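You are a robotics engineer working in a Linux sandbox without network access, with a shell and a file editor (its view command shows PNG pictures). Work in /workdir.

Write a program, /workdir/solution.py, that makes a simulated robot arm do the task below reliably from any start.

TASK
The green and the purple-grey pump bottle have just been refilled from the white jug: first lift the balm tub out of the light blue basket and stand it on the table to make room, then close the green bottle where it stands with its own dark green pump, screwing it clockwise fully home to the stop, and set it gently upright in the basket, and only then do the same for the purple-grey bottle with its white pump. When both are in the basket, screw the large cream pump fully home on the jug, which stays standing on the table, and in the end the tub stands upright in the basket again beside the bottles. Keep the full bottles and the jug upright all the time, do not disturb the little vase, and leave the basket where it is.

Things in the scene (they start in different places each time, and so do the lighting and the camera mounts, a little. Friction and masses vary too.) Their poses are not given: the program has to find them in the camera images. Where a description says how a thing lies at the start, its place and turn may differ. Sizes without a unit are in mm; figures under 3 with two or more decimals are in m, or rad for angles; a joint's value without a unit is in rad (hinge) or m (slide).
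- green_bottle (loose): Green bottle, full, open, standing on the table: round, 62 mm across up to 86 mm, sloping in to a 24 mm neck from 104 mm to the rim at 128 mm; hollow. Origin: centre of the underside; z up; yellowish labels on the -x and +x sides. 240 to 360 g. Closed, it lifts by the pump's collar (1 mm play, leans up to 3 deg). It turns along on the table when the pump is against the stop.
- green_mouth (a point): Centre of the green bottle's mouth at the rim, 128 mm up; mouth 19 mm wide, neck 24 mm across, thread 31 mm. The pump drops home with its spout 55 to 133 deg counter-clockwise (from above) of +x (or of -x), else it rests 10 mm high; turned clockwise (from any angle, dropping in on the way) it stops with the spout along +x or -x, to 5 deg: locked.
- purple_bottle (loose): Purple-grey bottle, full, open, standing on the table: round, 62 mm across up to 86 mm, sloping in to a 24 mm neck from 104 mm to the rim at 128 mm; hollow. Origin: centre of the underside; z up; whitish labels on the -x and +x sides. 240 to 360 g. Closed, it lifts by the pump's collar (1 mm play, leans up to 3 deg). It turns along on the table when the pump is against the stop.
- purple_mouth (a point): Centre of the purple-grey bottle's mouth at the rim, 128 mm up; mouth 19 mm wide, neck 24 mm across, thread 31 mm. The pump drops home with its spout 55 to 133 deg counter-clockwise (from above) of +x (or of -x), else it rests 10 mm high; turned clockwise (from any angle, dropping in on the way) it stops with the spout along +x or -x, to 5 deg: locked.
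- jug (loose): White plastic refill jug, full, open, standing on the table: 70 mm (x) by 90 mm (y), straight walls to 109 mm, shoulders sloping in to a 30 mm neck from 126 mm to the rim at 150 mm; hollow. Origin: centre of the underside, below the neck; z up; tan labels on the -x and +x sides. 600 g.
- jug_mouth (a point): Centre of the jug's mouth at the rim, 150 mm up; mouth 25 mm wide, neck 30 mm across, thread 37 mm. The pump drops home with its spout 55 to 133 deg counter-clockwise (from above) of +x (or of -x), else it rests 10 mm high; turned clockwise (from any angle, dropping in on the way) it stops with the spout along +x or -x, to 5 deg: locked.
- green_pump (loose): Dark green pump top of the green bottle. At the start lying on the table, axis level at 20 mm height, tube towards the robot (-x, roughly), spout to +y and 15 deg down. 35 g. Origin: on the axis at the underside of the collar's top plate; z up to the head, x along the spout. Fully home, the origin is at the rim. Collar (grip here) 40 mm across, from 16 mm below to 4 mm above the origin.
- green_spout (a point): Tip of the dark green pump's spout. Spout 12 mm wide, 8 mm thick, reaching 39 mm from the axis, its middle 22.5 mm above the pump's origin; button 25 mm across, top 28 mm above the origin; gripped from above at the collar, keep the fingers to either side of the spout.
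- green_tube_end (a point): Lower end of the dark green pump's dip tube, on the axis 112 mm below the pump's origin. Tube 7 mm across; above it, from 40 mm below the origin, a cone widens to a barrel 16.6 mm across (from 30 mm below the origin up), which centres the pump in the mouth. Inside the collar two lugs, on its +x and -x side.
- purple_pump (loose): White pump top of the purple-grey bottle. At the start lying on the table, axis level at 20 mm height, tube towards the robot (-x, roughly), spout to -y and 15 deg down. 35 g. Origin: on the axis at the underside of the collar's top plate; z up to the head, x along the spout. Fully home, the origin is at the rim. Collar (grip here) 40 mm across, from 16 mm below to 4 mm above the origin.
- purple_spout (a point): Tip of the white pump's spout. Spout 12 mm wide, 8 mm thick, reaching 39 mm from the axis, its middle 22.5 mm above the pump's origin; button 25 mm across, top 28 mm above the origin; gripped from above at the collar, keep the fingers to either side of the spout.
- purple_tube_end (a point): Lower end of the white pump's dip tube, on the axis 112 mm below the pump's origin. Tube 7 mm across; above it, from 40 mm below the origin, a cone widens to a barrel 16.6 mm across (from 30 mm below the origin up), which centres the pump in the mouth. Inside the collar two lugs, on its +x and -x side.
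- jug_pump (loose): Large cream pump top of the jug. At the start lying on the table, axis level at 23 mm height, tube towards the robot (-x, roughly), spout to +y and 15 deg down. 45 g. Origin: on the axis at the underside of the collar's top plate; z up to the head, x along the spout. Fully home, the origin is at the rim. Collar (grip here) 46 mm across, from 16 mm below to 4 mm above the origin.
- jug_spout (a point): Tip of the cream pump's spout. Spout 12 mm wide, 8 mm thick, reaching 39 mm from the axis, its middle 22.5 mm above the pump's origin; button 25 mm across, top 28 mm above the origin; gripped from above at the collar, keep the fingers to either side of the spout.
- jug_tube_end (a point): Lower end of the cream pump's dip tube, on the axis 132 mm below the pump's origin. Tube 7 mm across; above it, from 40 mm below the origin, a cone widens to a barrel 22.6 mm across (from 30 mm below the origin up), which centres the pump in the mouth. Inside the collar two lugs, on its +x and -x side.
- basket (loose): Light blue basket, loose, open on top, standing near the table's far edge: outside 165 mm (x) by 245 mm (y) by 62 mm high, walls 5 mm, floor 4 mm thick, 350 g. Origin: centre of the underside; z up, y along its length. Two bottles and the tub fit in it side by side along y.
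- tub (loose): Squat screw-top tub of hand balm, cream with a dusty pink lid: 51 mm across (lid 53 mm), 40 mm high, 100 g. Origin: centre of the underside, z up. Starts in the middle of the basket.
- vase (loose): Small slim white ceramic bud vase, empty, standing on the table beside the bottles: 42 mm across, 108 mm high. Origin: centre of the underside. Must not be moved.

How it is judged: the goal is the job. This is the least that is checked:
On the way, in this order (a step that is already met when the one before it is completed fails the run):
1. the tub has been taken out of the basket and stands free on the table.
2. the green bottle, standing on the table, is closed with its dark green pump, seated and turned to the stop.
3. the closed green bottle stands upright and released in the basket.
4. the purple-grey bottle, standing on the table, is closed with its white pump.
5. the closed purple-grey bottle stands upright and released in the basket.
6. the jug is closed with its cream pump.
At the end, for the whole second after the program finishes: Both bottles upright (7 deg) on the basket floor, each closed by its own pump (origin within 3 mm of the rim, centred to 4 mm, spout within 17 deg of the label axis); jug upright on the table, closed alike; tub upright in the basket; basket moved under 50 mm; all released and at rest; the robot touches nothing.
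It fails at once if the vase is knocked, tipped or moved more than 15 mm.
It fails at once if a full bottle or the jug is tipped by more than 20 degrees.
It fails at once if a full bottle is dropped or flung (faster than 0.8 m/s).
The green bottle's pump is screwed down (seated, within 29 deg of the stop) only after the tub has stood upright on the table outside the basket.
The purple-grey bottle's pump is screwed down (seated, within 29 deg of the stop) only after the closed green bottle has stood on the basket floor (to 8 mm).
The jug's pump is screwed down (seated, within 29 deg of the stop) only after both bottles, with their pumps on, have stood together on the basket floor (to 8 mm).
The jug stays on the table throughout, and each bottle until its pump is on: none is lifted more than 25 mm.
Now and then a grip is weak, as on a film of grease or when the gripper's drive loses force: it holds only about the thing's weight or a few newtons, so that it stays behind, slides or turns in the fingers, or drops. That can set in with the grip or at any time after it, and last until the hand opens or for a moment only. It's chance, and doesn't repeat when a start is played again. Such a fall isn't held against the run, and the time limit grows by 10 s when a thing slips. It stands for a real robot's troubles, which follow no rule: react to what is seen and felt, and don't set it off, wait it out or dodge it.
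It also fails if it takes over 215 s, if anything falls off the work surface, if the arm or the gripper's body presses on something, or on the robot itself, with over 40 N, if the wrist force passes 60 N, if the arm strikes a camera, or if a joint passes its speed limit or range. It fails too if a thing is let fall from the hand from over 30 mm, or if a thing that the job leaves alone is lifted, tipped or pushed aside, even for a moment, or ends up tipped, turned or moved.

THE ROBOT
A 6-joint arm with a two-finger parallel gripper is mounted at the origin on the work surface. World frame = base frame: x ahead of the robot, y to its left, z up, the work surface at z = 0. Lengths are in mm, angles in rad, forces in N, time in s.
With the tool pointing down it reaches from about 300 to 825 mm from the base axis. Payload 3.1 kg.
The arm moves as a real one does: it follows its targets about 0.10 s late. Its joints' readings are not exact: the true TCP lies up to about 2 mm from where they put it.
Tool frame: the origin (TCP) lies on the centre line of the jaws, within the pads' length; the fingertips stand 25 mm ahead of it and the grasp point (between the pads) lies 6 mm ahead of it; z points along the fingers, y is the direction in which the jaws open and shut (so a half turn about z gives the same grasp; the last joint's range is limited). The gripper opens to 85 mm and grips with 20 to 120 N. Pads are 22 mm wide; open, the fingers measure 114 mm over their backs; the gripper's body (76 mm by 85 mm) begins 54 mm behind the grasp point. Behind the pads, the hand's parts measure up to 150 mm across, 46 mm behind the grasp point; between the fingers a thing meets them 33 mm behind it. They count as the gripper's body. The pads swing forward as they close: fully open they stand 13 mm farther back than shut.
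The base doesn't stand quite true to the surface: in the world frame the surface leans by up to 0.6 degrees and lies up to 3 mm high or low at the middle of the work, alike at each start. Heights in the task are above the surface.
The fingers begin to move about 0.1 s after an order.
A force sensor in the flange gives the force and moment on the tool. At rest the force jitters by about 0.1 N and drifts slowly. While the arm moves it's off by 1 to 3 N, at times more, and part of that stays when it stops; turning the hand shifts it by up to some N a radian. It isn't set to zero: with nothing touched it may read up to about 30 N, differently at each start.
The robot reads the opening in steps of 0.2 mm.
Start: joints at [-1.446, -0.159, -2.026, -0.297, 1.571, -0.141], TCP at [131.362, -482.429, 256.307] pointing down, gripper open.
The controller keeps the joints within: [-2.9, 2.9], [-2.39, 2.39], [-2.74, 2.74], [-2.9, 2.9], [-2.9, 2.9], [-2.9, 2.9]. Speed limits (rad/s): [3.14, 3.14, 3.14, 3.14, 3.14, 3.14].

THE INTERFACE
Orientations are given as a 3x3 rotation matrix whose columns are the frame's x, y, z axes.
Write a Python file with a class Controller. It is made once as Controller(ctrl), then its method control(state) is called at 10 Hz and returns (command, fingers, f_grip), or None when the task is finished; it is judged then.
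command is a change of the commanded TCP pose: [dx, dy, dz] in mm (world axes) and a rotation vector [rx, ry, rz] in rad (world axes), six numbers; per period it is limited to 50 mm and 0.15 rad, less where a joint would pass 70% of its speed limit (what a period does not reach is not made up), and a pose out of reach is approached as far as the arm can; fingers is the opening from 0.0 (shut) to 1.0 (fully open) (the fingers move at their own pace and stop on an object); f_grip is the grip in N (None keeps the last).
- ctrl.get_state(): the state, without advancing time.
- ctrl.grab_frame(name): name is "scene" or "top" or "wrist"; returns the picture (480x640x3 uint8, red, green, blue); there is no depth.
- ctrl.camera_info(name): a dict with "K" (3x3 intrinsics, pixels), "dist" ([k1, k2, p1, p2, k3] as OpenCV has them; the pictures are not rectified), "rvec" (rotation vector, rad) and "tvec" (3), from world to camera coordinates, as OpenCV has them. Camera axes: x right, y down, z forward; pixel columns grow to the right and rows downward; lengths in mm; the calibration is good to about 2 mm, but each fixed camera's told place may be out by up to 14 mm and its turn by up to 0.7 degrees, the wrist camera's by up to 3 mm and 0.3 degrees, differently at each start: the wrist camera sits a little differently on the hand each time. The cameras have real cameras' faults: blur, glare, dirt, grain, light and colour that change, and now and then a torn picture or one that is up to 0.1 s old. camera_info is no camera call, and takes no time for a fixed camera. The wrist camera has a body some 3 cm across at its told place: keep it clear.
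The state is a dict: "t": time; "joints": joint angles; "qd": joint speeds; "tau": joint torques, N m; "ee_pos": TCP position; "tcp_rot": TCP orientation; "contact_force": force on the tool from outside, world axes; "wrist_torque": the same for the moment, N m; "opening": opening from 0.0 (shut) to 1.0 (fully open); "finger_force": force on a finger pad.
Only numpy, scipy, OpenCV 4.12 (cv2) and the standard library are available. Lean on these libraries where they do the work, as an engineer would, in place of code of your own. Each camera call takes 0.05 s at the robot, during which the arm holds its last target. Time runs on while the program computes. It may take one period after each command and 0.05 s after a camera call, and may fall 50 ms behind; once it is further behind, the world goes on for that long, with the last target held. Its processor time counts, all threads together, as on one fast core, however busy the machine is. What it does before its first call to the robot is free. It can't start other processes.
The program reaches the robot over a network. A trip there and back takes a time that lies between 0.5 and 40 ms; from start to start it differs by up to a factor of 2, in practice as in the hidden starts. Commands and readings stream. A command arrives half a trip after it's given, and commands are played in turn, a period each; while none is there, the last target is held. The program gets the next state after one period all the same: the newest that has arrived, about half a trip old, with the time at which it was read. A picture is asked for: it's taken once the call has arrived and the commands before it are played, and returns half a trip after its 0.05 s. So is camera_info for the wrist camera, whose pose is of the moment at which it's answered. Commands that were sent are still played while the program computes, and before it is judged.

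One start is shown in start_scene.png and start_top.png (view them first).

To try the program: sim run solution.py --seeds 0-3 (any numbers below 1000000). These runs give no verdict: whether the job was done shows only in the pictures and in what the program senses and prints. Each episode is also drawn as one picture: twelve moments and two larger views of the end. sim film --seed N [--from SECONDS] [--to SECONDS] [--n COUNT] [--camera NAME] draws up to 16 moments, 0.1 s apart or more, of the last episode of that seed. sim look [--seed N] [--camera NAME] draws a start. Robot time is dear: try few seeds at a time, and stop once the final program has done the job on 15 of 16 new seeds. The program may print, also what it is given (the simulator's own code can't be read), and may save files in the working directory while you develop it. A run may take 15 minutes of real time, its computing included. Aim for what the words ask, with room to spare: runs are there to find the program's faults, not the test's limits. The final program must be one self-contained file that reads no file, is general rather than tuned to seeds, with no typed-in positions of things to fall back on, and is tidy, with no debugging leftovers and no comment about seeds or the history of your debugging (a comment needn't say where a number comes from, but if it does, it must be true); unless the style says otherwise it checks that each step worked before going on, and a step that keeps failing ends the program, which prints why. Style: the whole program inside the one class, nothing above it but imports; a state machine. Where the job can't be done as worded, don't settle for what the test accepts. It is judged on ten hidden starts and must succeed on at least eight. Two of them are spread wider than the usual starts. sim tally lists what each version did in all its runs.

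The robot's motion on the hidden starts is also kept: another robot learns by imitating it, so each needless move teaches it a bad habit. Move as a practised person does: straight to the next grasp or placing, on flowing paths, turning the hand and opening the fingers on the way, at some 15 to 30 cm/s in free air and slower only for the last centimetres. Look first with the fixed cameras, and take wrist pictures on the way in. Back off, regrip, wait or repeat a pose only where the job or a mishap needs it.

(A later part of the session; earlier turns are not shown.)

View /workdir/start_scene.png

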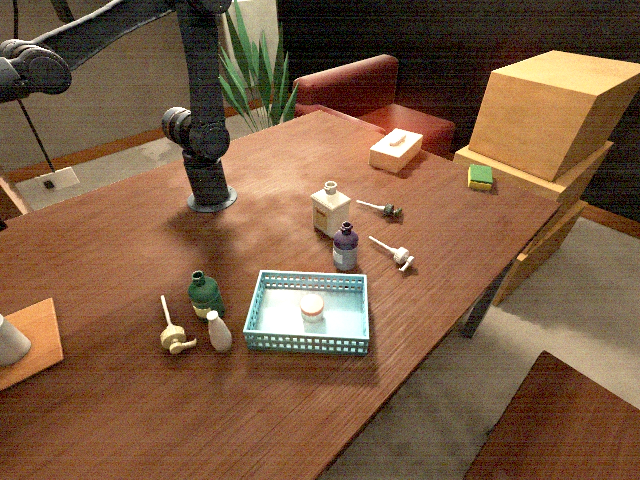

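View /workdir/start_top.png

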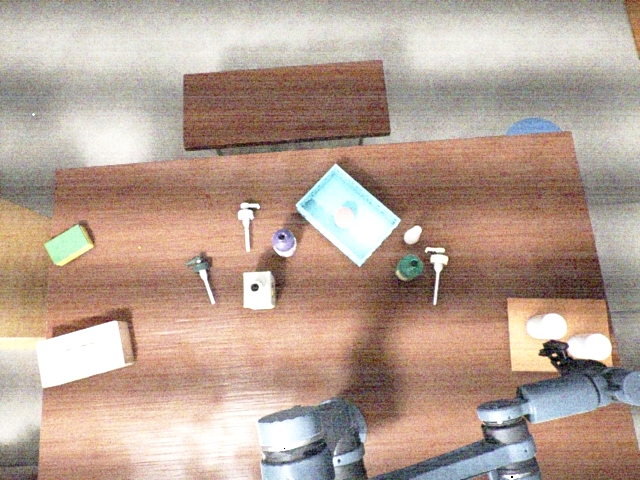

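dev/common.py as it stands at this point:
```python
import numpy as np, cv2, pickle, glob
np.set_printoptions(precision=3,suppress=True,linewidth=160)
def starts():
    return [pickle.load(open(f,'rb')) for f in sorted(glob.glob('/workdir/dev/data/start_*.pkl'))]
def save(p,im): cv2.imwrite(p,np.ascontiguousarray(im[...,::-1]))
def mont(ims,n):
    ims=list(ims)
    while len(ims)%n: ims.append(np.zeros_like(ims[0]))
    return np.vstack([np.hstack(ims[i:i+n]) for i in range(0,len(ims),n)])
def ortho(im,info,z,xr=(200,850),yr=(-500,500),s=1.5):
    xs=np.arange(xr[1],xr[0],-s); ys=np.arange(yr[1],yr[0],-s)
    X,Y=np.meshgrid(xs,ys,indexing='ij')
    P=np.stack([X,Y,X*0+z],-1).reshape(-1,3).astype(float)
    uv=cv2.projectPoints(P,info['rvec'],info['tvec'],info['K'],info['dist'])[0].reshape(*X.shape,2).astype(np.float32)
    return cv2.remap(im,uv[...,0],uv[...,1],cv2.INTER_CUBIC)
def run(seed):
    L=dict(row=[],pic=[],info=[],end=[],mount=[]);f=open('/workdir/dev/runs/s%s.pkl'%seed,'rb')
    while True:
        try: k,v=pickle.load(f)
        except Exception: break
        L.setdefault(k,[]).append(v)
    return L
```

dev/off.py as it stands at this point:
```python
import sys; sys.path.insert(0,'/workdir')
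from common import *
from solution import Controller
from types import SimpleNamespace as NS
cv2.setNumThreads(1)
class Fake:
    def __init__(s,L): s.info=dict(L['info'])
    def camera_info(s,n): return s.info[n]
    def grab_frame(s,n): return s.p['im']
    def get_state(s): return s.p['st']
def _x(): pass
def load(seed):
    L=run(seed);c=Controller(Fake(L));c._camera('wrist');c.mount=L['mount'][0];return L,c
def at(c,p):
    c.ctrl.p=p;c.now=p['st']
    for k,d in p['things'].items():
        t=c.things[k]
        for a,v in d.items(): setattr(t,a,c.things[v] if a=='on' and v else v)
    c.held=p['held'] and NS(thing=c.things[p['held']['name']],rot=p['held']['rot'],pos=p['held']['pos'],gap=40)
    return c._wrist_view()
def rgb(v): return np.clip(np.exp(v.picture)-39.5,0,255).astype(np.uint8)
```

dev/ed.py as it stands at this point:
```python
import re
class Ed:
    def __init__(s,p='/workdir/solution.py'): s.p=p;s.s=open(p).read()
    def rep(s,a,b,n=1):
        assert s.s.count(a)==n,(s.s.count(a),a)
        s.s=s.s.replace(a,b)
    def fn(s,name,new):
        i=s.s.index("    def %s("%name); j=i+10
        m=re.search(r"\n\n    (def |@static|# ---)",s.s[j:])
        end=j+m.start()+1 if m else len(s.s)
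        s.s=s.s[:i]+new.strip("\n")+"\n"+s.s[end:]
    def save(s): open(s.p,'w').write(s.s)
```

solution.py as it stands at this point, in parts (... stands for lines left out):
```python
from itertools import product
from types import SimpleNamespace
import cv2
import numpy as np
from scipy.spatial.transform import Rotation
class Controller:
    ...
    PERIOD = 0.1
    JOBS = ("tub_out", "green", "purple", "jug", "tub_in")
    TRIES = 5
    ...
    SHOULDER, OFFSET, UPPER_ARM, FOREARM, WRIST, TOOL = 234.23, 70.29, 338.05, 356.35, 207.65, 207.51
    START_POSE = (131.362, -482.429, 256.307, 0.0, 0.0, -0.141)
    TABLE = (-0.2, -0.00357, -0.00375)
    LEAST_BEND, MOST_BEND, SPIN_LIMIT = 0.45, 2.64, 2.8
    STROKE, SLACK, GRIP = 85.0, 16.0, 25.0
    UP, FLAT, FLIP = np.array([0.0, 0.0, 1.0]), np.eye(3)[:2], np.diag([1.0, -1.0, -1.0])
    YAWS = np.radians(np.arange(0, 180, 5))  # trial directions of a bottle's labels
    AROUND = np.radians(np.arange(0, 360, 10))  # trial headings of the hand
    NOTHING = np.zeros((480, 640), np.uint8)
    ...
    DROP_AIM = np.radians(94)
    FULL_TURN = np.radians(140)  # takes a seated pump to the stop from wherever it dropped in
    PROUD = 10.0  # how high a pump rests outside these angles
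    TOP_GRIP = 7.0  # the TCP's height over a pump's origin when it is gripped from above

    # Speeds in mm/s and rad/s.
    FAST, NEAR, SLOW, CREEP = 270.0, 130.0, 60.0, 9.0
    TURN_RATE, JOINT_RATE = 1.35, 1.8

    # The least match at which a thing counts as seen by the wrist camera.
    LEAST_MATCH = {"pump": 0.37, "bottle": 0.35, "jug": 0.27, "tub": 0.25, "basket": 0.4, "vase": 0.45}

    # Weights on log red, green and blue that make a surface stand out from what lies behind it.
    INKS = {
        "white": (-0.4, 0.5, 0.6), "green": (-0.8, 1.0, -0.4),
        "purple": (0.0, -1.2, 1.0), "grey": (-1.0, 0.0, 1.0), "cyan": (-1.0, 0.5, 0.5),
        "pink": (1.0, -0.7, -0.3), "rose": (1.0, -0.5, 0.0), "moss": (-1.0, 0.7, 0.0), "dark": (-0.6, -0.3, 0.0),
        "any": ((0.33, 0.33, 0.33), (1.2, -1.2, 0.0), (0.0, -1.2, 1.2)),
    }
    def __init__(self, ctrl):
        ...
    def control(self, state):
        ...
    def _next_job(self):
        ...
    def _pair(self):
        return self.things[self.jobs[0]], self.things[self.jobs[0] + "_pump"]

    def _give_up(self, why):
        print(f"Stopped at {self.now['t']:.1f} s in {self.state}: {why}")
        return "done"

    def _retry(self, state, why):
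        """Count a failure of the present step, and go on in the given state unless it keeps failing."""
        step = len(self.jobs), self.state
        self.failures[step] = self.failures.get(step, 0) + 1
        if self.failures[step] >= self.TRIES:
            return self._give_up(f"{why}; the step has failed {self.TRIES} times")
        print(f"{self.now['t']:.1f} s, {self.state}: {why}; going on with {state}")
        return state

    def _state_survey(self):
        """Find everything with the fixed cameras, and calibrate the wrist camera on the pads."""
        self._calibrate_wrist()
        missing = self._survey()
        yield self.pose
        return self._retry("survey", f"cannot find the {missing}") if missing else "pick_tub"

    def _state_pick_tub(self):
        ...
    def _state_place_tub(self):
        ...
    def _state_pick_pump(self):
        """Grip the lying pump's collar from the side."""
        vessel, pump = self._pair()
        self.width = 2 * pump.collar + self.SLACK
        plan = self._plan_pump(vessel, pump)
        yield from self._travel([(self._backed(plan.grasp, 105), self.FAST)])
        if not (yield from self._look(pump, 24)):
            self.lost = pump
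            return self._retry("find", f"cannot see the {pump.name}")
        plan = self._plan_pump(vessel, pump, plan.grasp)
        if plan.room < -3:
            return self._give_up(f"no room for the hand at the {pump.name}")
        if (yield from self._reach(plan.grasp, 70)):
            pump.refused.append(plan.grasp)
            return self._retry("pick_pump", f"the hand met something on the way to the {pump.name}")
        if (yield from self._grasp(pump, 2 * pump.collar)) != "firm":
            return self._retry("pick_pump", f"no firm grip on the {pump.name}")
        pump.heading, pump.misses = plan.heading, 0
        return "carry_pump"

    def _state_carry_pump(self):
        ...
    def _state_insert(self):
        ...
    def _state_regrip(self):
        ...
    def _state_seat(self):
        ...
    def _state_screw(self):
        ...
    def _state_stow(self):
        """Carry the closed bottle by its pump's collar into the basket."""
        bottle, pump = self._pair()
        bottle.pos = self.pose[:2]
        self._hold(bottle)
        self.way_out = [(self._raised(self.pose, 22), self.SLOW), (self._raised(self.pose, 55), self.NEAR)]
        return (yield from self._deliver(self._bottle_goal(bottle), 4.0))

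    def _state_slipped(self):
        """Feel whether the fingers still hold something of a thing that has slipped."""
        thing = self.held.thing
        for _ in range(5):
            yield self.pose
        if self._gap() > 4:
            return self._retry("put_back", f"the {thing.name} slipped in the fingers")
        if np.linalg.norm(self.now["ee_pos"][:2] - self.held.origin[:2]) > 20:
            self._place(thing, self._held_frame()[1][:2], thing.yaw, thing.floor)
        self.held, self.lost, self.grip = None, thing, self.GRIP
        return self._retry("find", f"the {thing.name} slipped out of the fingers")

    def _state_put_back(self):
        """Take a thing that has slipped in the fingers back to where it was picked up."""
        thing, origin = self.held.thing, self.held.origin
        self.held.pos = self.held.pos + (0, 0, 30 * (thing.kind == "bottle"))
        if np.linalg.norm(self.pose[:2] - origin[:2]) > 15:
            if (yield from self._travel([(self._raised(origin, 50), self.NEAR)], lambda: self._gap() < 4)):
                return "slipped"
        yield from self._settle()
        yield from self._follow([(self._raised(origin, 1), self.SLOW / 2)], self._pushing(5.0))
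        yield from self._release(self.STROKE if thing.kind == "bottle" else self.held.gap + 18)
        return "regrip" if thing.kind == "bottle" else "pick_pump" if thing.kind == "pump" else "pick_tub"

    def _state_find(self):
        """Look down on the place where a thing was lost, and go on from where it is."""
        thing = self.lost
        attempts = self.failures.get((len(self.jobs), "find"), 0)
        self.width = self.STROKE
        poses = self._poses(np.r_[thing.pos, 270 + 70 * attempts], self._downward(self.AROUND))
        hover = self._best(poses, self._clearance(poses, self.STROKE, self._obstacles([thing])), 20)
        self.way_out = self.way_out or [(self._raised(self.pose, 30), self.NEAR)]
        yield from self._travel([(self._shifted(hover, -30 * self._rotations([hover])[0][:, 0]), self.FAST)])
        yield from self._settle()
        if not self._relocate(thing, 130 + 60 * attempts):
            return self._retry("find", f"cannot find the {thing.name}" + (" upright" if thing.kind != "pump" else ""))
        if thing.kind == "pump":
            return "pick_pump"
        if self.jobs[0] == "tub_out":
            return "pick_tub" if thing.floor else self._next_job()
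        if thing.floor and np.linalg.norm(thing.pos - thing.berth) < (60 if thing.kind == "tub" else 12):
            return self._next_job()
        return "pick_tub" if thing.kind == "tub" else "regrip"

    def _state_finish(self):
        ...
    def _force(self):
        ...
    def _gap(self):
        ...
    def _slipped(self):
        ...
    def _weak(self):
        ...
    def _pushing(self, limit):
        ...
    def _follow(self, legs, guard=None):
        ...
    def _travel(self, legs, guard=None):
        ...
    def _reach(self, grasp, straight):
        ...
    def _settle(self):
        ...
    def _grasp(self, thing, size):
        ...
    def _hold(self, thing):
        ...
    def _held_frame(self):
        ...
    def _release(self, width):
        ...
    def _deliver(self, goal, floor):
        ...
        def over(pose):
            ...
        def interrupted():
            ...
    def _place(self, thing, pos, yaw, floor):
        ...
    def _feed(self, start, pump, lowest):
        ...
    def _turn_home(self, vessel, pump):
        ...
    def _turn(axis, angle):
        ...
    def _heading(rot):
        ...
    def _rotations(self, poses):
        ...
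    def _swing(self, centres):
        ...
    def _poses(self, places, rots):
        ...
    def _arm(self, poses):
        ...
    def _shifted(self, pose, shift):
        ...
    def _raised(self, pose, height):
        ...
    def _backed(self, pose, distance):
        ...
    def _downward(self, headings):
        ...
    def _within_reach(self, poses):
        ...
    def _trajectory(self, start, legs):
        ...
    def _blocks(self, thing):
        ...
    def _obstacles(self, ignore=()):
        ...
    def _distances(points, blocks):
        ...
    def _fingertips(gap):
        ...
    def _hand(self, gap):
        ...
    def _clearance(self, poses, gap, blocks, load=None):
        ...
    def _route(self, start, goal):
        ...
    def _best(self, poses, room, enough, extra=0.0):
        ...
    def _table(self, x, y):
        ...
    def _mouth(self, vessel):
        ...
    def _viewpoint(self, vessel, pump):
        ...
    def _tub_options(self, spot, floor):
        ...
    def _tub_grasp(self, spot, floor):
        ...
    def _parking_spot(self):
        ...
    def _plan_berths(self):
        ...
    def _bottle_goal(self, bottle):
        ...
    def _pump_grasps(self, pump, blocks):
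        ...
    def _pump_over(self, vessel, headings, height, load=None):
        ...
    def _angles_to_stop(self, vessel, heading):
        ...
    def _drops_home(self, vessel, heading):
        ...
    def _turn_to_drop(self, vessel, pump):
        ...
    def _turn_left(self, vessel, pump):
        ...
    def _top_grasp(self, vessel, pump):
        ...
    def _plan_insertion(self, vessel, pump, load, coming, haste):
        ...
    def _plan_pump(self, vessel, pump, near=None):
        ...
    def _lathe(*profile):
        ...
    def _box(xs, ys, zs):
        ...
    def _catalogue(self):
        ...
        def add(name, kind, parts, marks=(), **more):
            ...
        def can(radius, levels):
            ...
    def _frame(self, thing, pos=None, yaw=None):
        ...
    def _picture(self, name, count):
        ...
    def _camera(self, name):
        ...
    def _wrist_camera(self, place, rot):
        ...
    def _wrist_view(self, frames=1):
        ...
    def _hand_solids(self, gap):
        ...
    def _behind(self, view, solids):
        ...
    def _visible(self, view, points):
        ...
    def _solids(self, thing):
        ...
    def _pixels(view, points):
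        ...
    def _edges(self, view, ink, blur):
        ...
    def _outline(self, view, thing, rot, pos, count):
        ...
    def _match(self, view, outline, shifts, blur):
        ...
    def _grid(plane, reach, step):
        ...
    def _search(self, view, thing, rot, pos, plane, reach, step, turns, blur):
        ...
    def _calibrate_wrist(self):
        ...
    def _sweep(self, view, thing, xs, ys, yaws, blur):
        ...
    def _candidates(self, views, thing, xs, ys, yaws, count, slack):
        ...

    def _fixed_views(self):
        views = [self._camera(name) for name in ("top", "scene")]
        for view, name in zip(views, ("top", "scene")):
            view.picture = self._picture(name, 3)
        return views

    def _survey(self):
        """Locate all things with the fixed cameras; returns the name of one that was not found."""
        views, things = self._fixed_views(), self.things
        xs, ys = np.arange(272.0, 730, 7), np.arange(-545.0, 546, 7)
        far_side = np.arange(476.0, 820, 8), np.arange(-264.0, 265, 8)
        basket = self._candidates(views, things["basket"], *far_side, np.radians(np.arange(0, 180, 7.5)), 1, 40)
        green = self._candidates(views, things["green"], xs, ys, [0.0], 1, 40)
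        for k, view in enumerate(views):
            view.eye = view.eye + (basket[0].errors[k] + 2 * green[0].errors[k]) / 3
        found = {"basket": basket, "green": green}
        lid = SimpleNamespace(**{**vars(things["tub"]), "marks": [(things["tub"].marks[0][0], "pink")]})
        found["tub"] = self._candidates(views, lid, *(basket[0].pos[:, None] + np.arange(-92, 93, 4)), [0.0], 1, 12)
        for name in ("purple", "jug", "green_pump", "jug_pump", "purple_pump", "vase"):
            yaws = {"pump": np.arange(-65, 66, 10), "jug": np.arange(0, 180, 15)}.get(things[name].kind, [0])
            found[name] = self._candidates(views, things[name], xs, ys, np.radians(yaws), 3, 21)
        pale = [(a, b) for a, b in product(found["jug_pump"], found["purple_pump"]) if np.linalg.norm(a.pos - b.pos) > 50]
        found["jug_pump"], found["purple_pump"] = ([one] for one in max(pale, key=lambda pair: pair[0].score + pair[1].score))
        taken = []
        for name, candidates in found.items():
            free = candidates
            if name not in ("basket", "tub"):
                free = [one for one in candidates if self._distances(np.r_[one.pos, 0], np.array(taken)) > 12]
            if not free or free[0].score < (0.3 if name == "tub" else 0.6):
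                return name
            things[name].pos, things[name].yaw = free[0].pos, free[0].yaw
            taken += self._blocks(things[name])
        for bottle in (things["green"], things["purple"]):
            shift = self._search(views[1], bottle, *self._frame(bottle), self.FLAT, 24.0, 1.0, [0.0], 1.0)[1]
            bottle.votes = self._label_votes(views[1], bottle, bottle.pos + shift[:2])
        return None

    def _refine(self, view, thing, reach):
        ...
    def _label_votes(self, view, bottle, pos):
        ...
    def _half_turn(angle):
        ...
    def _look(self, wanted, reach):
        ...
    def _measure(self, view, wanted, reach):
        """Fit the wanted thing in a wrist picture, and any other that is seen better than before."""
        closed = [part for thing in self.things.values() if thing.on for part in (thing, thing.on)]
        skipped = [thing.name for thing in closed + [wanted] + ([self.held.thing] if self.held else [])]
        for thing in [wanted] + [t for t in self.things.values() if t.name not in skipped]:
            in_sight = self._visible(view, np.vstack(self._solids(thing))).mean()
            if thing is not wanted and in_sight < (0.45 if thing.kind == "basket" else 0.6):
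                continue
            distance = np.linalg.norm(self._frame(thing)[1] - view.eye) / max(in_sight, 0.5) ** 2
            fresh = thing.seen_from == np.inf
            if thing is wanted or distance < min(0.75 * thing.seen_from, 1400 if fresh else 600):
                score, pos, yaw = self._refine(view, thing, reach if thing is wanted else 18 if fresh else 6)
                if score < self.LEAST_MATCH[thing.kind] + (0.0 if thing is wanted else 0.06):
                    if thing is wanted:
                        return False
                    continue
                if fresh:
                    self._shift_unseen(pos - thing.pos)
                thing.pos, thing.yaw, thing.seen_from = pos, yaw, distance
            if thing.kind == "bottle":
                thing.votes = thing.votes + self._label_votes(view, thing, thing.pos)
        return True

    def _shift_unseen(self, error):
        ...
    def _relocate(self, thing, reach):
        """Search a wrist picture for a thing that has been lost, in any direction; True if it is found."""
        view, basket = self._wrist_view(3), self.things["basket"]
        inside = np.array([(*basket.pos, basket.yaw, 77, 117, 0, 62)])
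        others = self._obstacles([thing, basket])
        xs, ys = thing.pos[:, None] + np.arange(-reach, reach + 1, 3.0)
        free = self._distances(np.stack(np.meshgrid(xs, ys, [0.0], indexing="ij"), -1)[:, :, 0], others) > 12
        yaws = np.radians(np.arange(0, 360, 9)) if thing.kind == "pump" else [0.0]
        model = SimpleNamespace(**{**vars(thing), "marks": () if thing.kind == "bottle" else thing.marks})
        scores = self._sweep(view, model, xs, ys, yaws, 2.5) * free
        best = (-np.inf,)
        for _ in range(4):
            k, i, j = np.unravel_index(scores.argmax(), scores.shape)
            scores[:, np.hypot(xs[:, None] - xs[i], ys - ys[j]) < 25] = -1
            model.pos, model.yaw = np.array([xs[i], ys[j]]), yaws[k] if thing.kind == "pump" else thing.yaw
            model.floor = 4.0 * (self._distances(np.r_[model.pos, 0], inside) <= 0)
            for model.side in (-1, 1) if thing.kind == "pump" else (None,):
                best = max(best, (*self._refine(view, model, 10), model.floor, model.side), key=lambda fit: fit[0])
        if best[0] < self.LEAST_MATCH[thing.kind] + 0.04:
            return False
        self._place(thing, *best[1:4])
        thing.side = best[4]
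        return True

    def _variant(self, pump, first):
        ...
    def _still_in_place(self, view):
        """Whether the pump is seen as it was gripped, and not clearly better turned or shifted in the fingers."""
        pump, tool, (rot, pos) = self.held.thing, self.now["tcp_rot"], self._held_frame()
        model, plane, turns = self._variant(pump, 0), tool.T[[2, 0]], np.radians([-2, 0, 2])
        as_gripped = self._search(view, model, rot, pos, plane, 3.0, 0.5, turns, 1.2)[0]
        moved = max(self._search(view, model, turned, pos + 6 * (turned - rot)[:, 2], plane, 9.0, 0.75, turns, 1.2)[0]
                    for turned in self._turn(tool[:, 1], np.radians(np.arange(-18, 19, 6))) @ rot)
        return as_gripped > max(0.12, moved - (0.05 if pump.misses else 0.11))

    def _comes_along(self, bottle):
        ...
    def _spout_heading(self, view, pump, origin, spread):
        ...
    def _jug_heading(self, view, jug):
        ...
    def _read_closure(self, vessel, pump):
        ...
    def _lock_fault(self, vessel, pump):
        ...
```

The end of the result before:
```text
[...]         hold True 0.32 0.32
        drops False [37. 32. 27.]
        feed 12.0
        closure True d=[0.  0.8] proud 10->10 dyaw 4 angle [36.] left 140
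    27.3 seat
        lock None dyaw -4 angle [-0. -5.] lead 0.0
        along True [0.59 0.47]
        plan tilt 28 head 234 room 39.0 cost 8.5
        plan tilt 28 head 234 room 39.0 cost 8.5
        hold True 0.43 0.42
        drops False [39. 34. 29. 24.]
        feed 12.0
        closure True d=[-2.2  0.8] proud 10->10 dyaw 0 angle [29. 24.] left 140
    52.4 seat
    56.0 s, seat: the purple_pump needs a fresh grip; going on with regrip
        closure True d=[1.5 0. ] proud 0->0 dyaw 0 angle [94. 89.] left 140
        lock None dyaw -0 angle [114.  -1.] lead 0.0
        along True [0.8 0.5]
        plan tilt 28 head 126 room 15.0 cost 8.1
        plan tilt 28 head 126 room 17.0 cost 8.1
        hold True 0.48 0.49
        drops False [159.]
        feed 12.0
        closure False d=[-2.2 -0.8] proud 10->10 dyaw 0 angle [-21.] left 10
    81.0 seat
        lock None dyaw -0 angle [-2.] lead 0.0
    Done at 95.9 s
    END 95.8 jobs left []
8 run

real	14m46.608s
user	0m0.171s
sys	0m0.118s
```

```bash
cd /workdir/dev; cat > ver.py <<'E'
from common import *
import sys
T=[]
for s in sys.argv[1:]:
    L=run(s)
    for j in('green','purple','jug'):
        P=[p for p in L['pic'] if p['state']=='screw' and p['job']==j]
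        im=cv2.resize(P[-1]['im'][140:480,190:510],(240,255)) if P else np.zeros((255,240,3),np.uint8)
        cv2.putText(im,s,(5,20),0,.7,(255,255,0),2);T.append(im)
    I=dict(L['info']);th=L['pic'][-1]['things']
    for n,e in(('scene',L['end'][0]),('top',L['end'][1])):
        for k,w in(('basket',170),('jug',85)):
            i=I[n];u=cv2.projectPoints(np.r_[th[k]['pos'],70.][None],i['rvec'],i['tvec'],i['K'],i['dist'])[0].ravel()
            T.append(cv2.resize(cv2.getRectSubPix(e,(w,w),tuple(map(float,u))),(255,255),interpolation=cv2.INTER_CUBIC))
save('a.png',mont(T,7))
E
python3 ver.py 200 201 202 203 204 205 206 207; python3 - <<'E'
from off import *
T=[]
for s in (200,):
    L,c=load(s)
    for p in L['pic']:
        if p['name']=='wrist' and p['state']=='pick_pump':
            v=at(c,p);t=c.things[p['job']+'_pump'];sc,pos,yaw=c._refine(v,t,24);im=p['im'].copy()
            cv2.putText(im,'%d %.2f'%(s,sc),(5,20),0,.7,(255,255,0),2);T.append(im)
save('b.png',mont(T,2))
E
```

View /workdir/dev/a.png

View /workdir/dev/b.png

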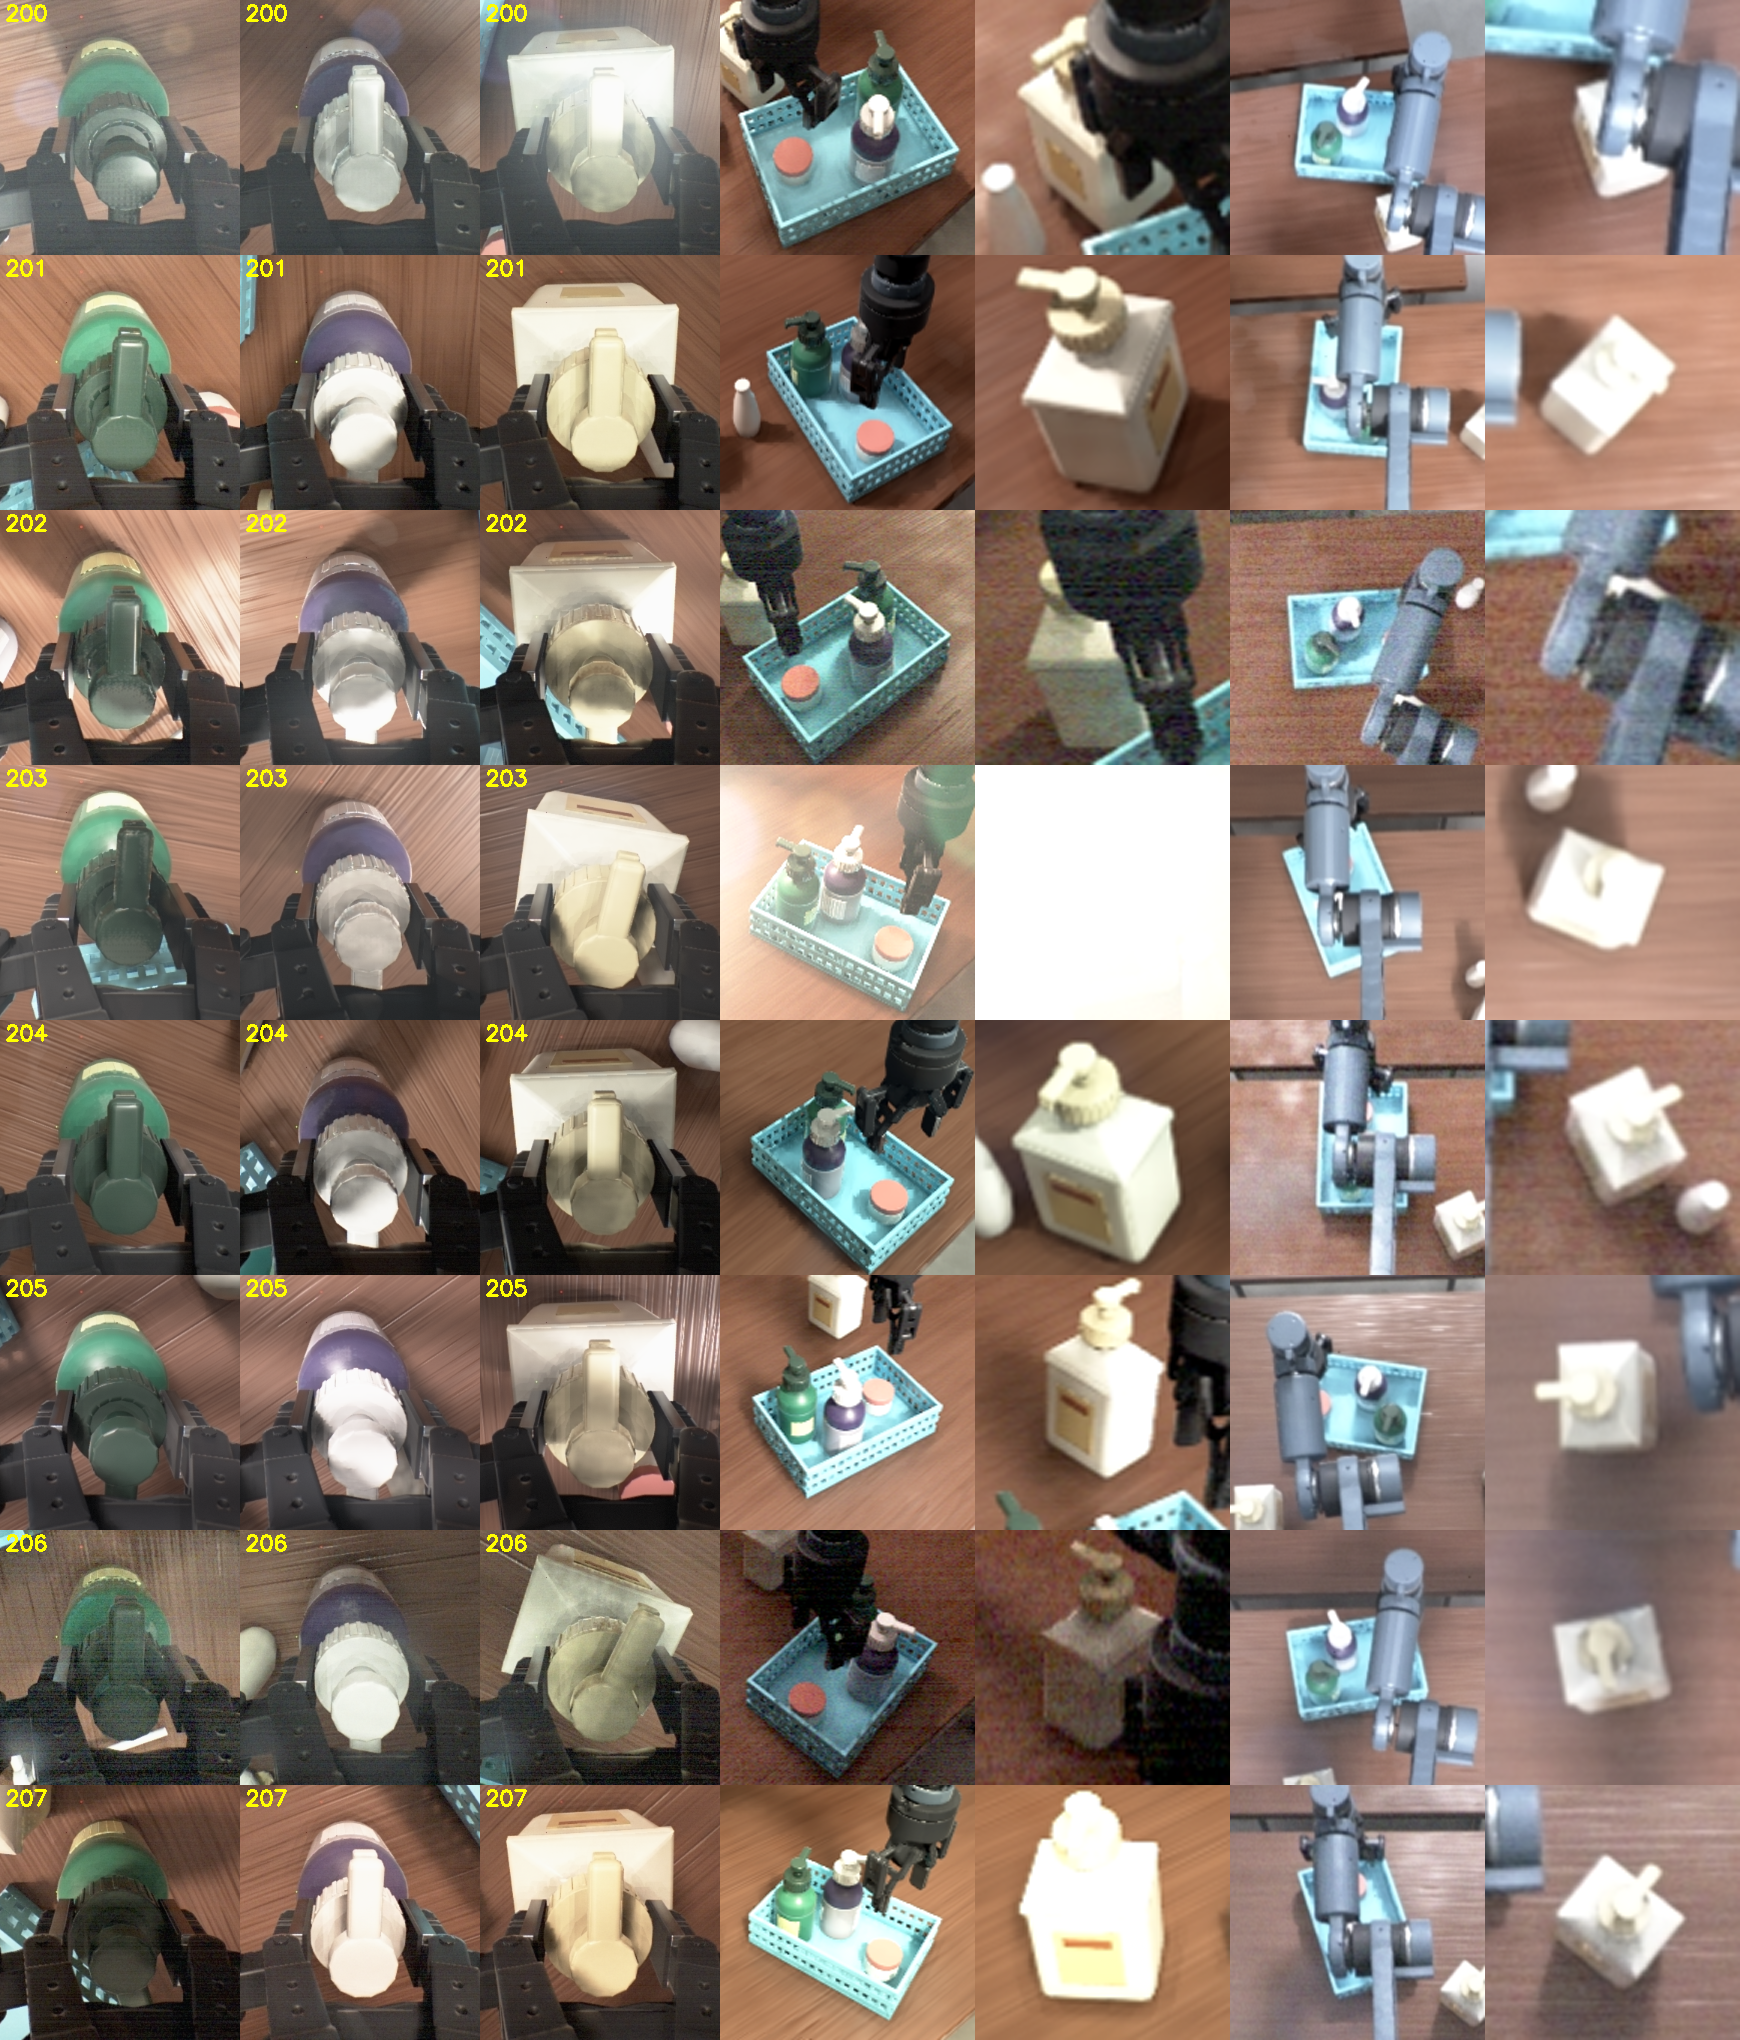

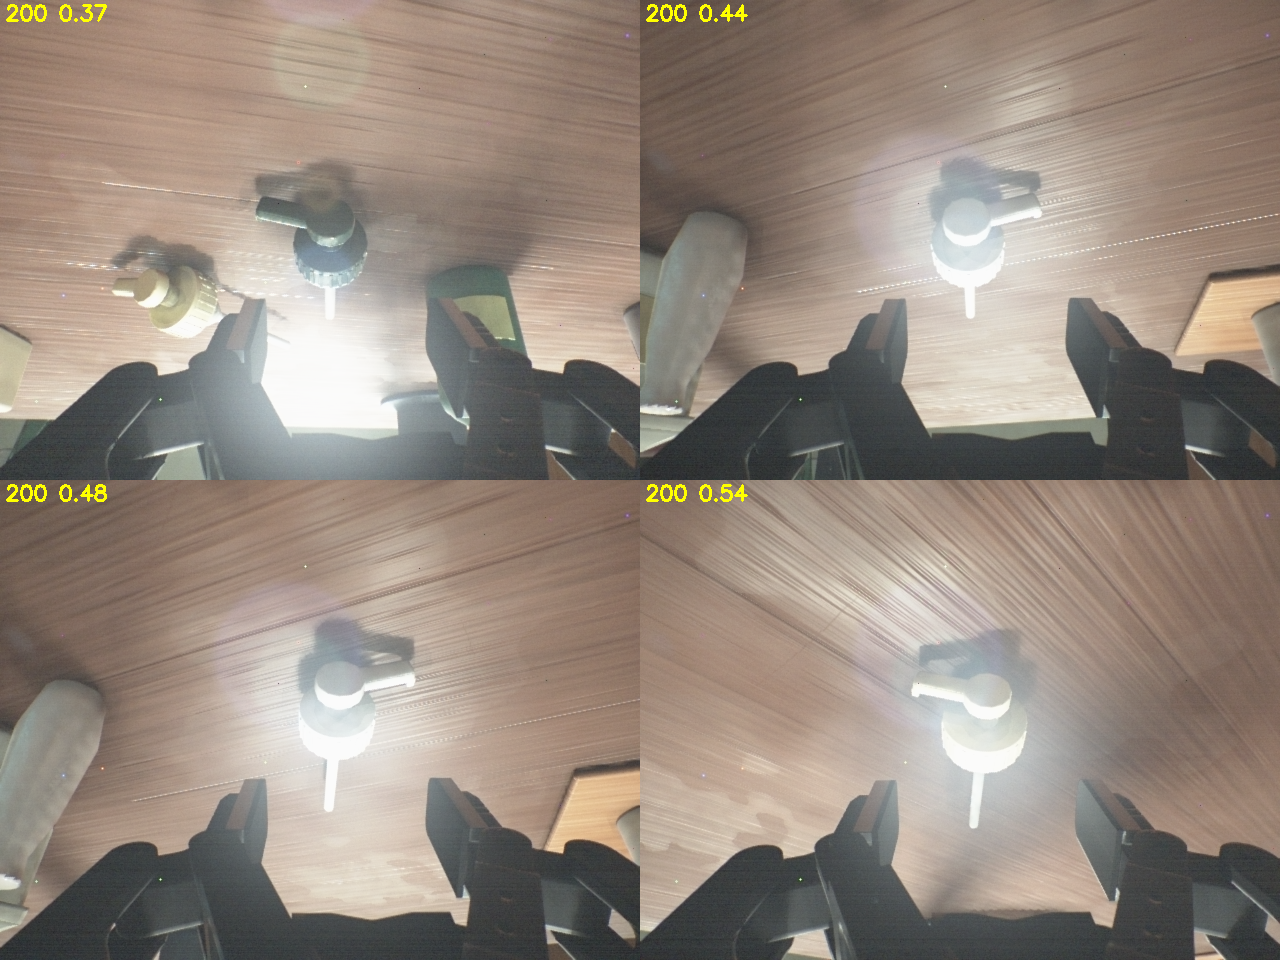

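```bash
cd /workdir/dev; python3 - <<'E'
from ed import Ed
e=Ed();rep,fn=e.rep,e.fn
rep('''        if not (yield from self._look(pump, 24)):
''','''        if not (yield from self._look(pump, 24)) and self.lost is not pump:  # else it has just been found from above
''')
rep("        pump.heading, pump.misses = plan.heading, 0\n","        pump.heading, pump.misses, self.lost = plan.heading, 0, None\n")
rep('"pump": 0.37,','"pump": 0.34,')
rep("score < self.LEAST_MATCH[thing.kind] + (0.0 if thing is wanted else 0.06)","score < self.LEAST_MATCH[thing.kind] + (0.0 if thing is wanted else 0.09)")
rep("if best[0] < self.LEAST_MATCH[thing.kind] + 0.04:","if best[0] < self.LEAST_MATCH[thing.kind] + 0.07 * (thing.kind != \"bottle\"):")
rep("moved - (0.05 if pump.misses else 0.11))","moved - (0.035 if pump.misses or self.grip > self.GRIP else 0.11))")
fn("_state_slipped",'''
    def _state_slipped(self):
        """Feel whether the fingers still hold something of a thing that has slipped."""
        thing, origin = self.held.thing, self.held.origin
        for _ in range(5):
            yield self.pose
        if self._gap() > 4:
            return self._retry("put_back", f"the {thing.name} slipped in the fingers")
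        place = self._held_frame()[1][:2]
        self.held, self.grip = None, self.GRIP
        if np.linalg.norm(self.now["ee_pos"][:2] - origin[:2]) < 20:
            return self._retry(self.PICKS[thing.kind], f"the {thing.name} stayed behind")
        self._place(thing, place, thing.yaw, thing.floor)
        self.lost = thing
        return self._retry("find", f"the {thing.name} slipped out of the fingers")
''')
rep('''return "regrip" if thing.kind == "bottle" else "pick_pump" if thing.kind == "pump" else "pick_tub"''','return self.PICKS[thing.kind]')
rep('''        return "pick_tub" if thing.kind == "tub" else "regrip"''','        return self.PICKS[thing.kind]')
rep('''    TRIES = 5
''','''    PICKS = {"tub": "pick_tub", "pump": "pick_pump", "bottle": "regrip"}  # the state that takes hold of each kind
    TRIES = 5
''')
rep("        missing = self._survey()\n","        missing = self._survey(0.87 ** self._attempts())\n")
rep('''        step = len(self.jobs), self.state
        self.failures[step] = self.failures.get(step, 0) + 1
        if self.failures[step] >= self.TRIES:''','''        self.failures[len(self.jobs), self.state] = self._attempts() + 1
        if self._attempts() >= self.TRIES:''')
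rep("    def _retry(self",'''    def _attempts(self):
        """How often the present step has failed."""
        return self.failures.get((len(self.jobs), self.state), 0)

    def _retry(self''')
rep('''        thing = self.lost
        attempts = self.failures.get((len(self.jobs), "find"), 0)
''','''        thing, attempts = self.lost, self._attempts()
''')
rep("def _survey(self):","def _survey(self, strictness):")
rep('free[0].score < (0.3 if name == "tub" else 0.6)','free[0].score < strictness * (0.3 if name == "tub" else 0.6)')
e.save()
E
python3 -m pyflakes ../solution.py; python3 - <<'E'
from off import *
for s in (200,201,202,203,204,205,206,207):
    L,c=load(s);o=[]
    for p in L['pic']:
        if p['name']!='wrist': continue
        names=[p['job']] if p['state']=='regrip' and p['job']!='jug' else ['purple','tub'] if p['state']=='finish' else []
        for n in names:
            v=at(c,p);t=c.things[n];true=t.pos.copy();t.pos=true+(25,-18);S=[];orig=type(c)._refine
            c._refine=lambda *a:(S.append(orig(c,*a)),S[-1])[1]
            r=c._relocate(t,130);S.sort(key=lambda f:-f[0]);o.append('%s%s %s %.2f/%.2f d%.0f'%(n[0],p['state'][0],r,S[0][0],S[1][0],np.linalg.norm(t.pos-true)))
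    print(s,o)
E
```

```text
200 ['gr True 0.47/0.20 d0', 'pr False 0.34/0.18 d31', 'pr False 0.27/0.17 d31', 'pf False 0.11/0.08 d31', 'tf True 0.83/0.28 d1']
201 ['gr True 0.47/0.27 d3', 'pr True 0.54/0.28 d1', 'pf False 0.20/0.17 d31', 'tf True 0.83/0.18 d1']
202 ['gr True 0.53/0.34 d1', 'pr True 0.53/0.43 d2', 'pf False 0.25/0.18 d31', 'tf True 0.82/0.14 d0']
203 ['gr True 0.50/0.36 d2', 'pr False 0.30/0.06 d31', 'pf False 0.16/0.15 d31', 'tf True 0.83/0.20 d4']
204 ['gr True 0.47/0.14 d2', 'pr True 0.60/0.09 d3', 'pf False 0.25/0.23 d31', 'tf True 0.84/0.18 d1']
205 ['gr True 0.52/0.04 d2', 'pr True 0.51/0.08 d0', 'pf False 0.18/0.14 d31', 'tf True 0.84/0.14 d0']
206 ['gr True 0.47/0.20 d0', 'pr True 0.38/0.14 d0', 'pf False 0.23/0.20 d31', 'tf True 0.85/0.19 d0']
207 ['gr True 0.40/0.19 d1', 'pr True 0.47/0.20 d2', 'pr True 0.44/0.20 d0', 'pf False 0.26/0.24 d31', 'tf True 0.76/0.18 d1']
```

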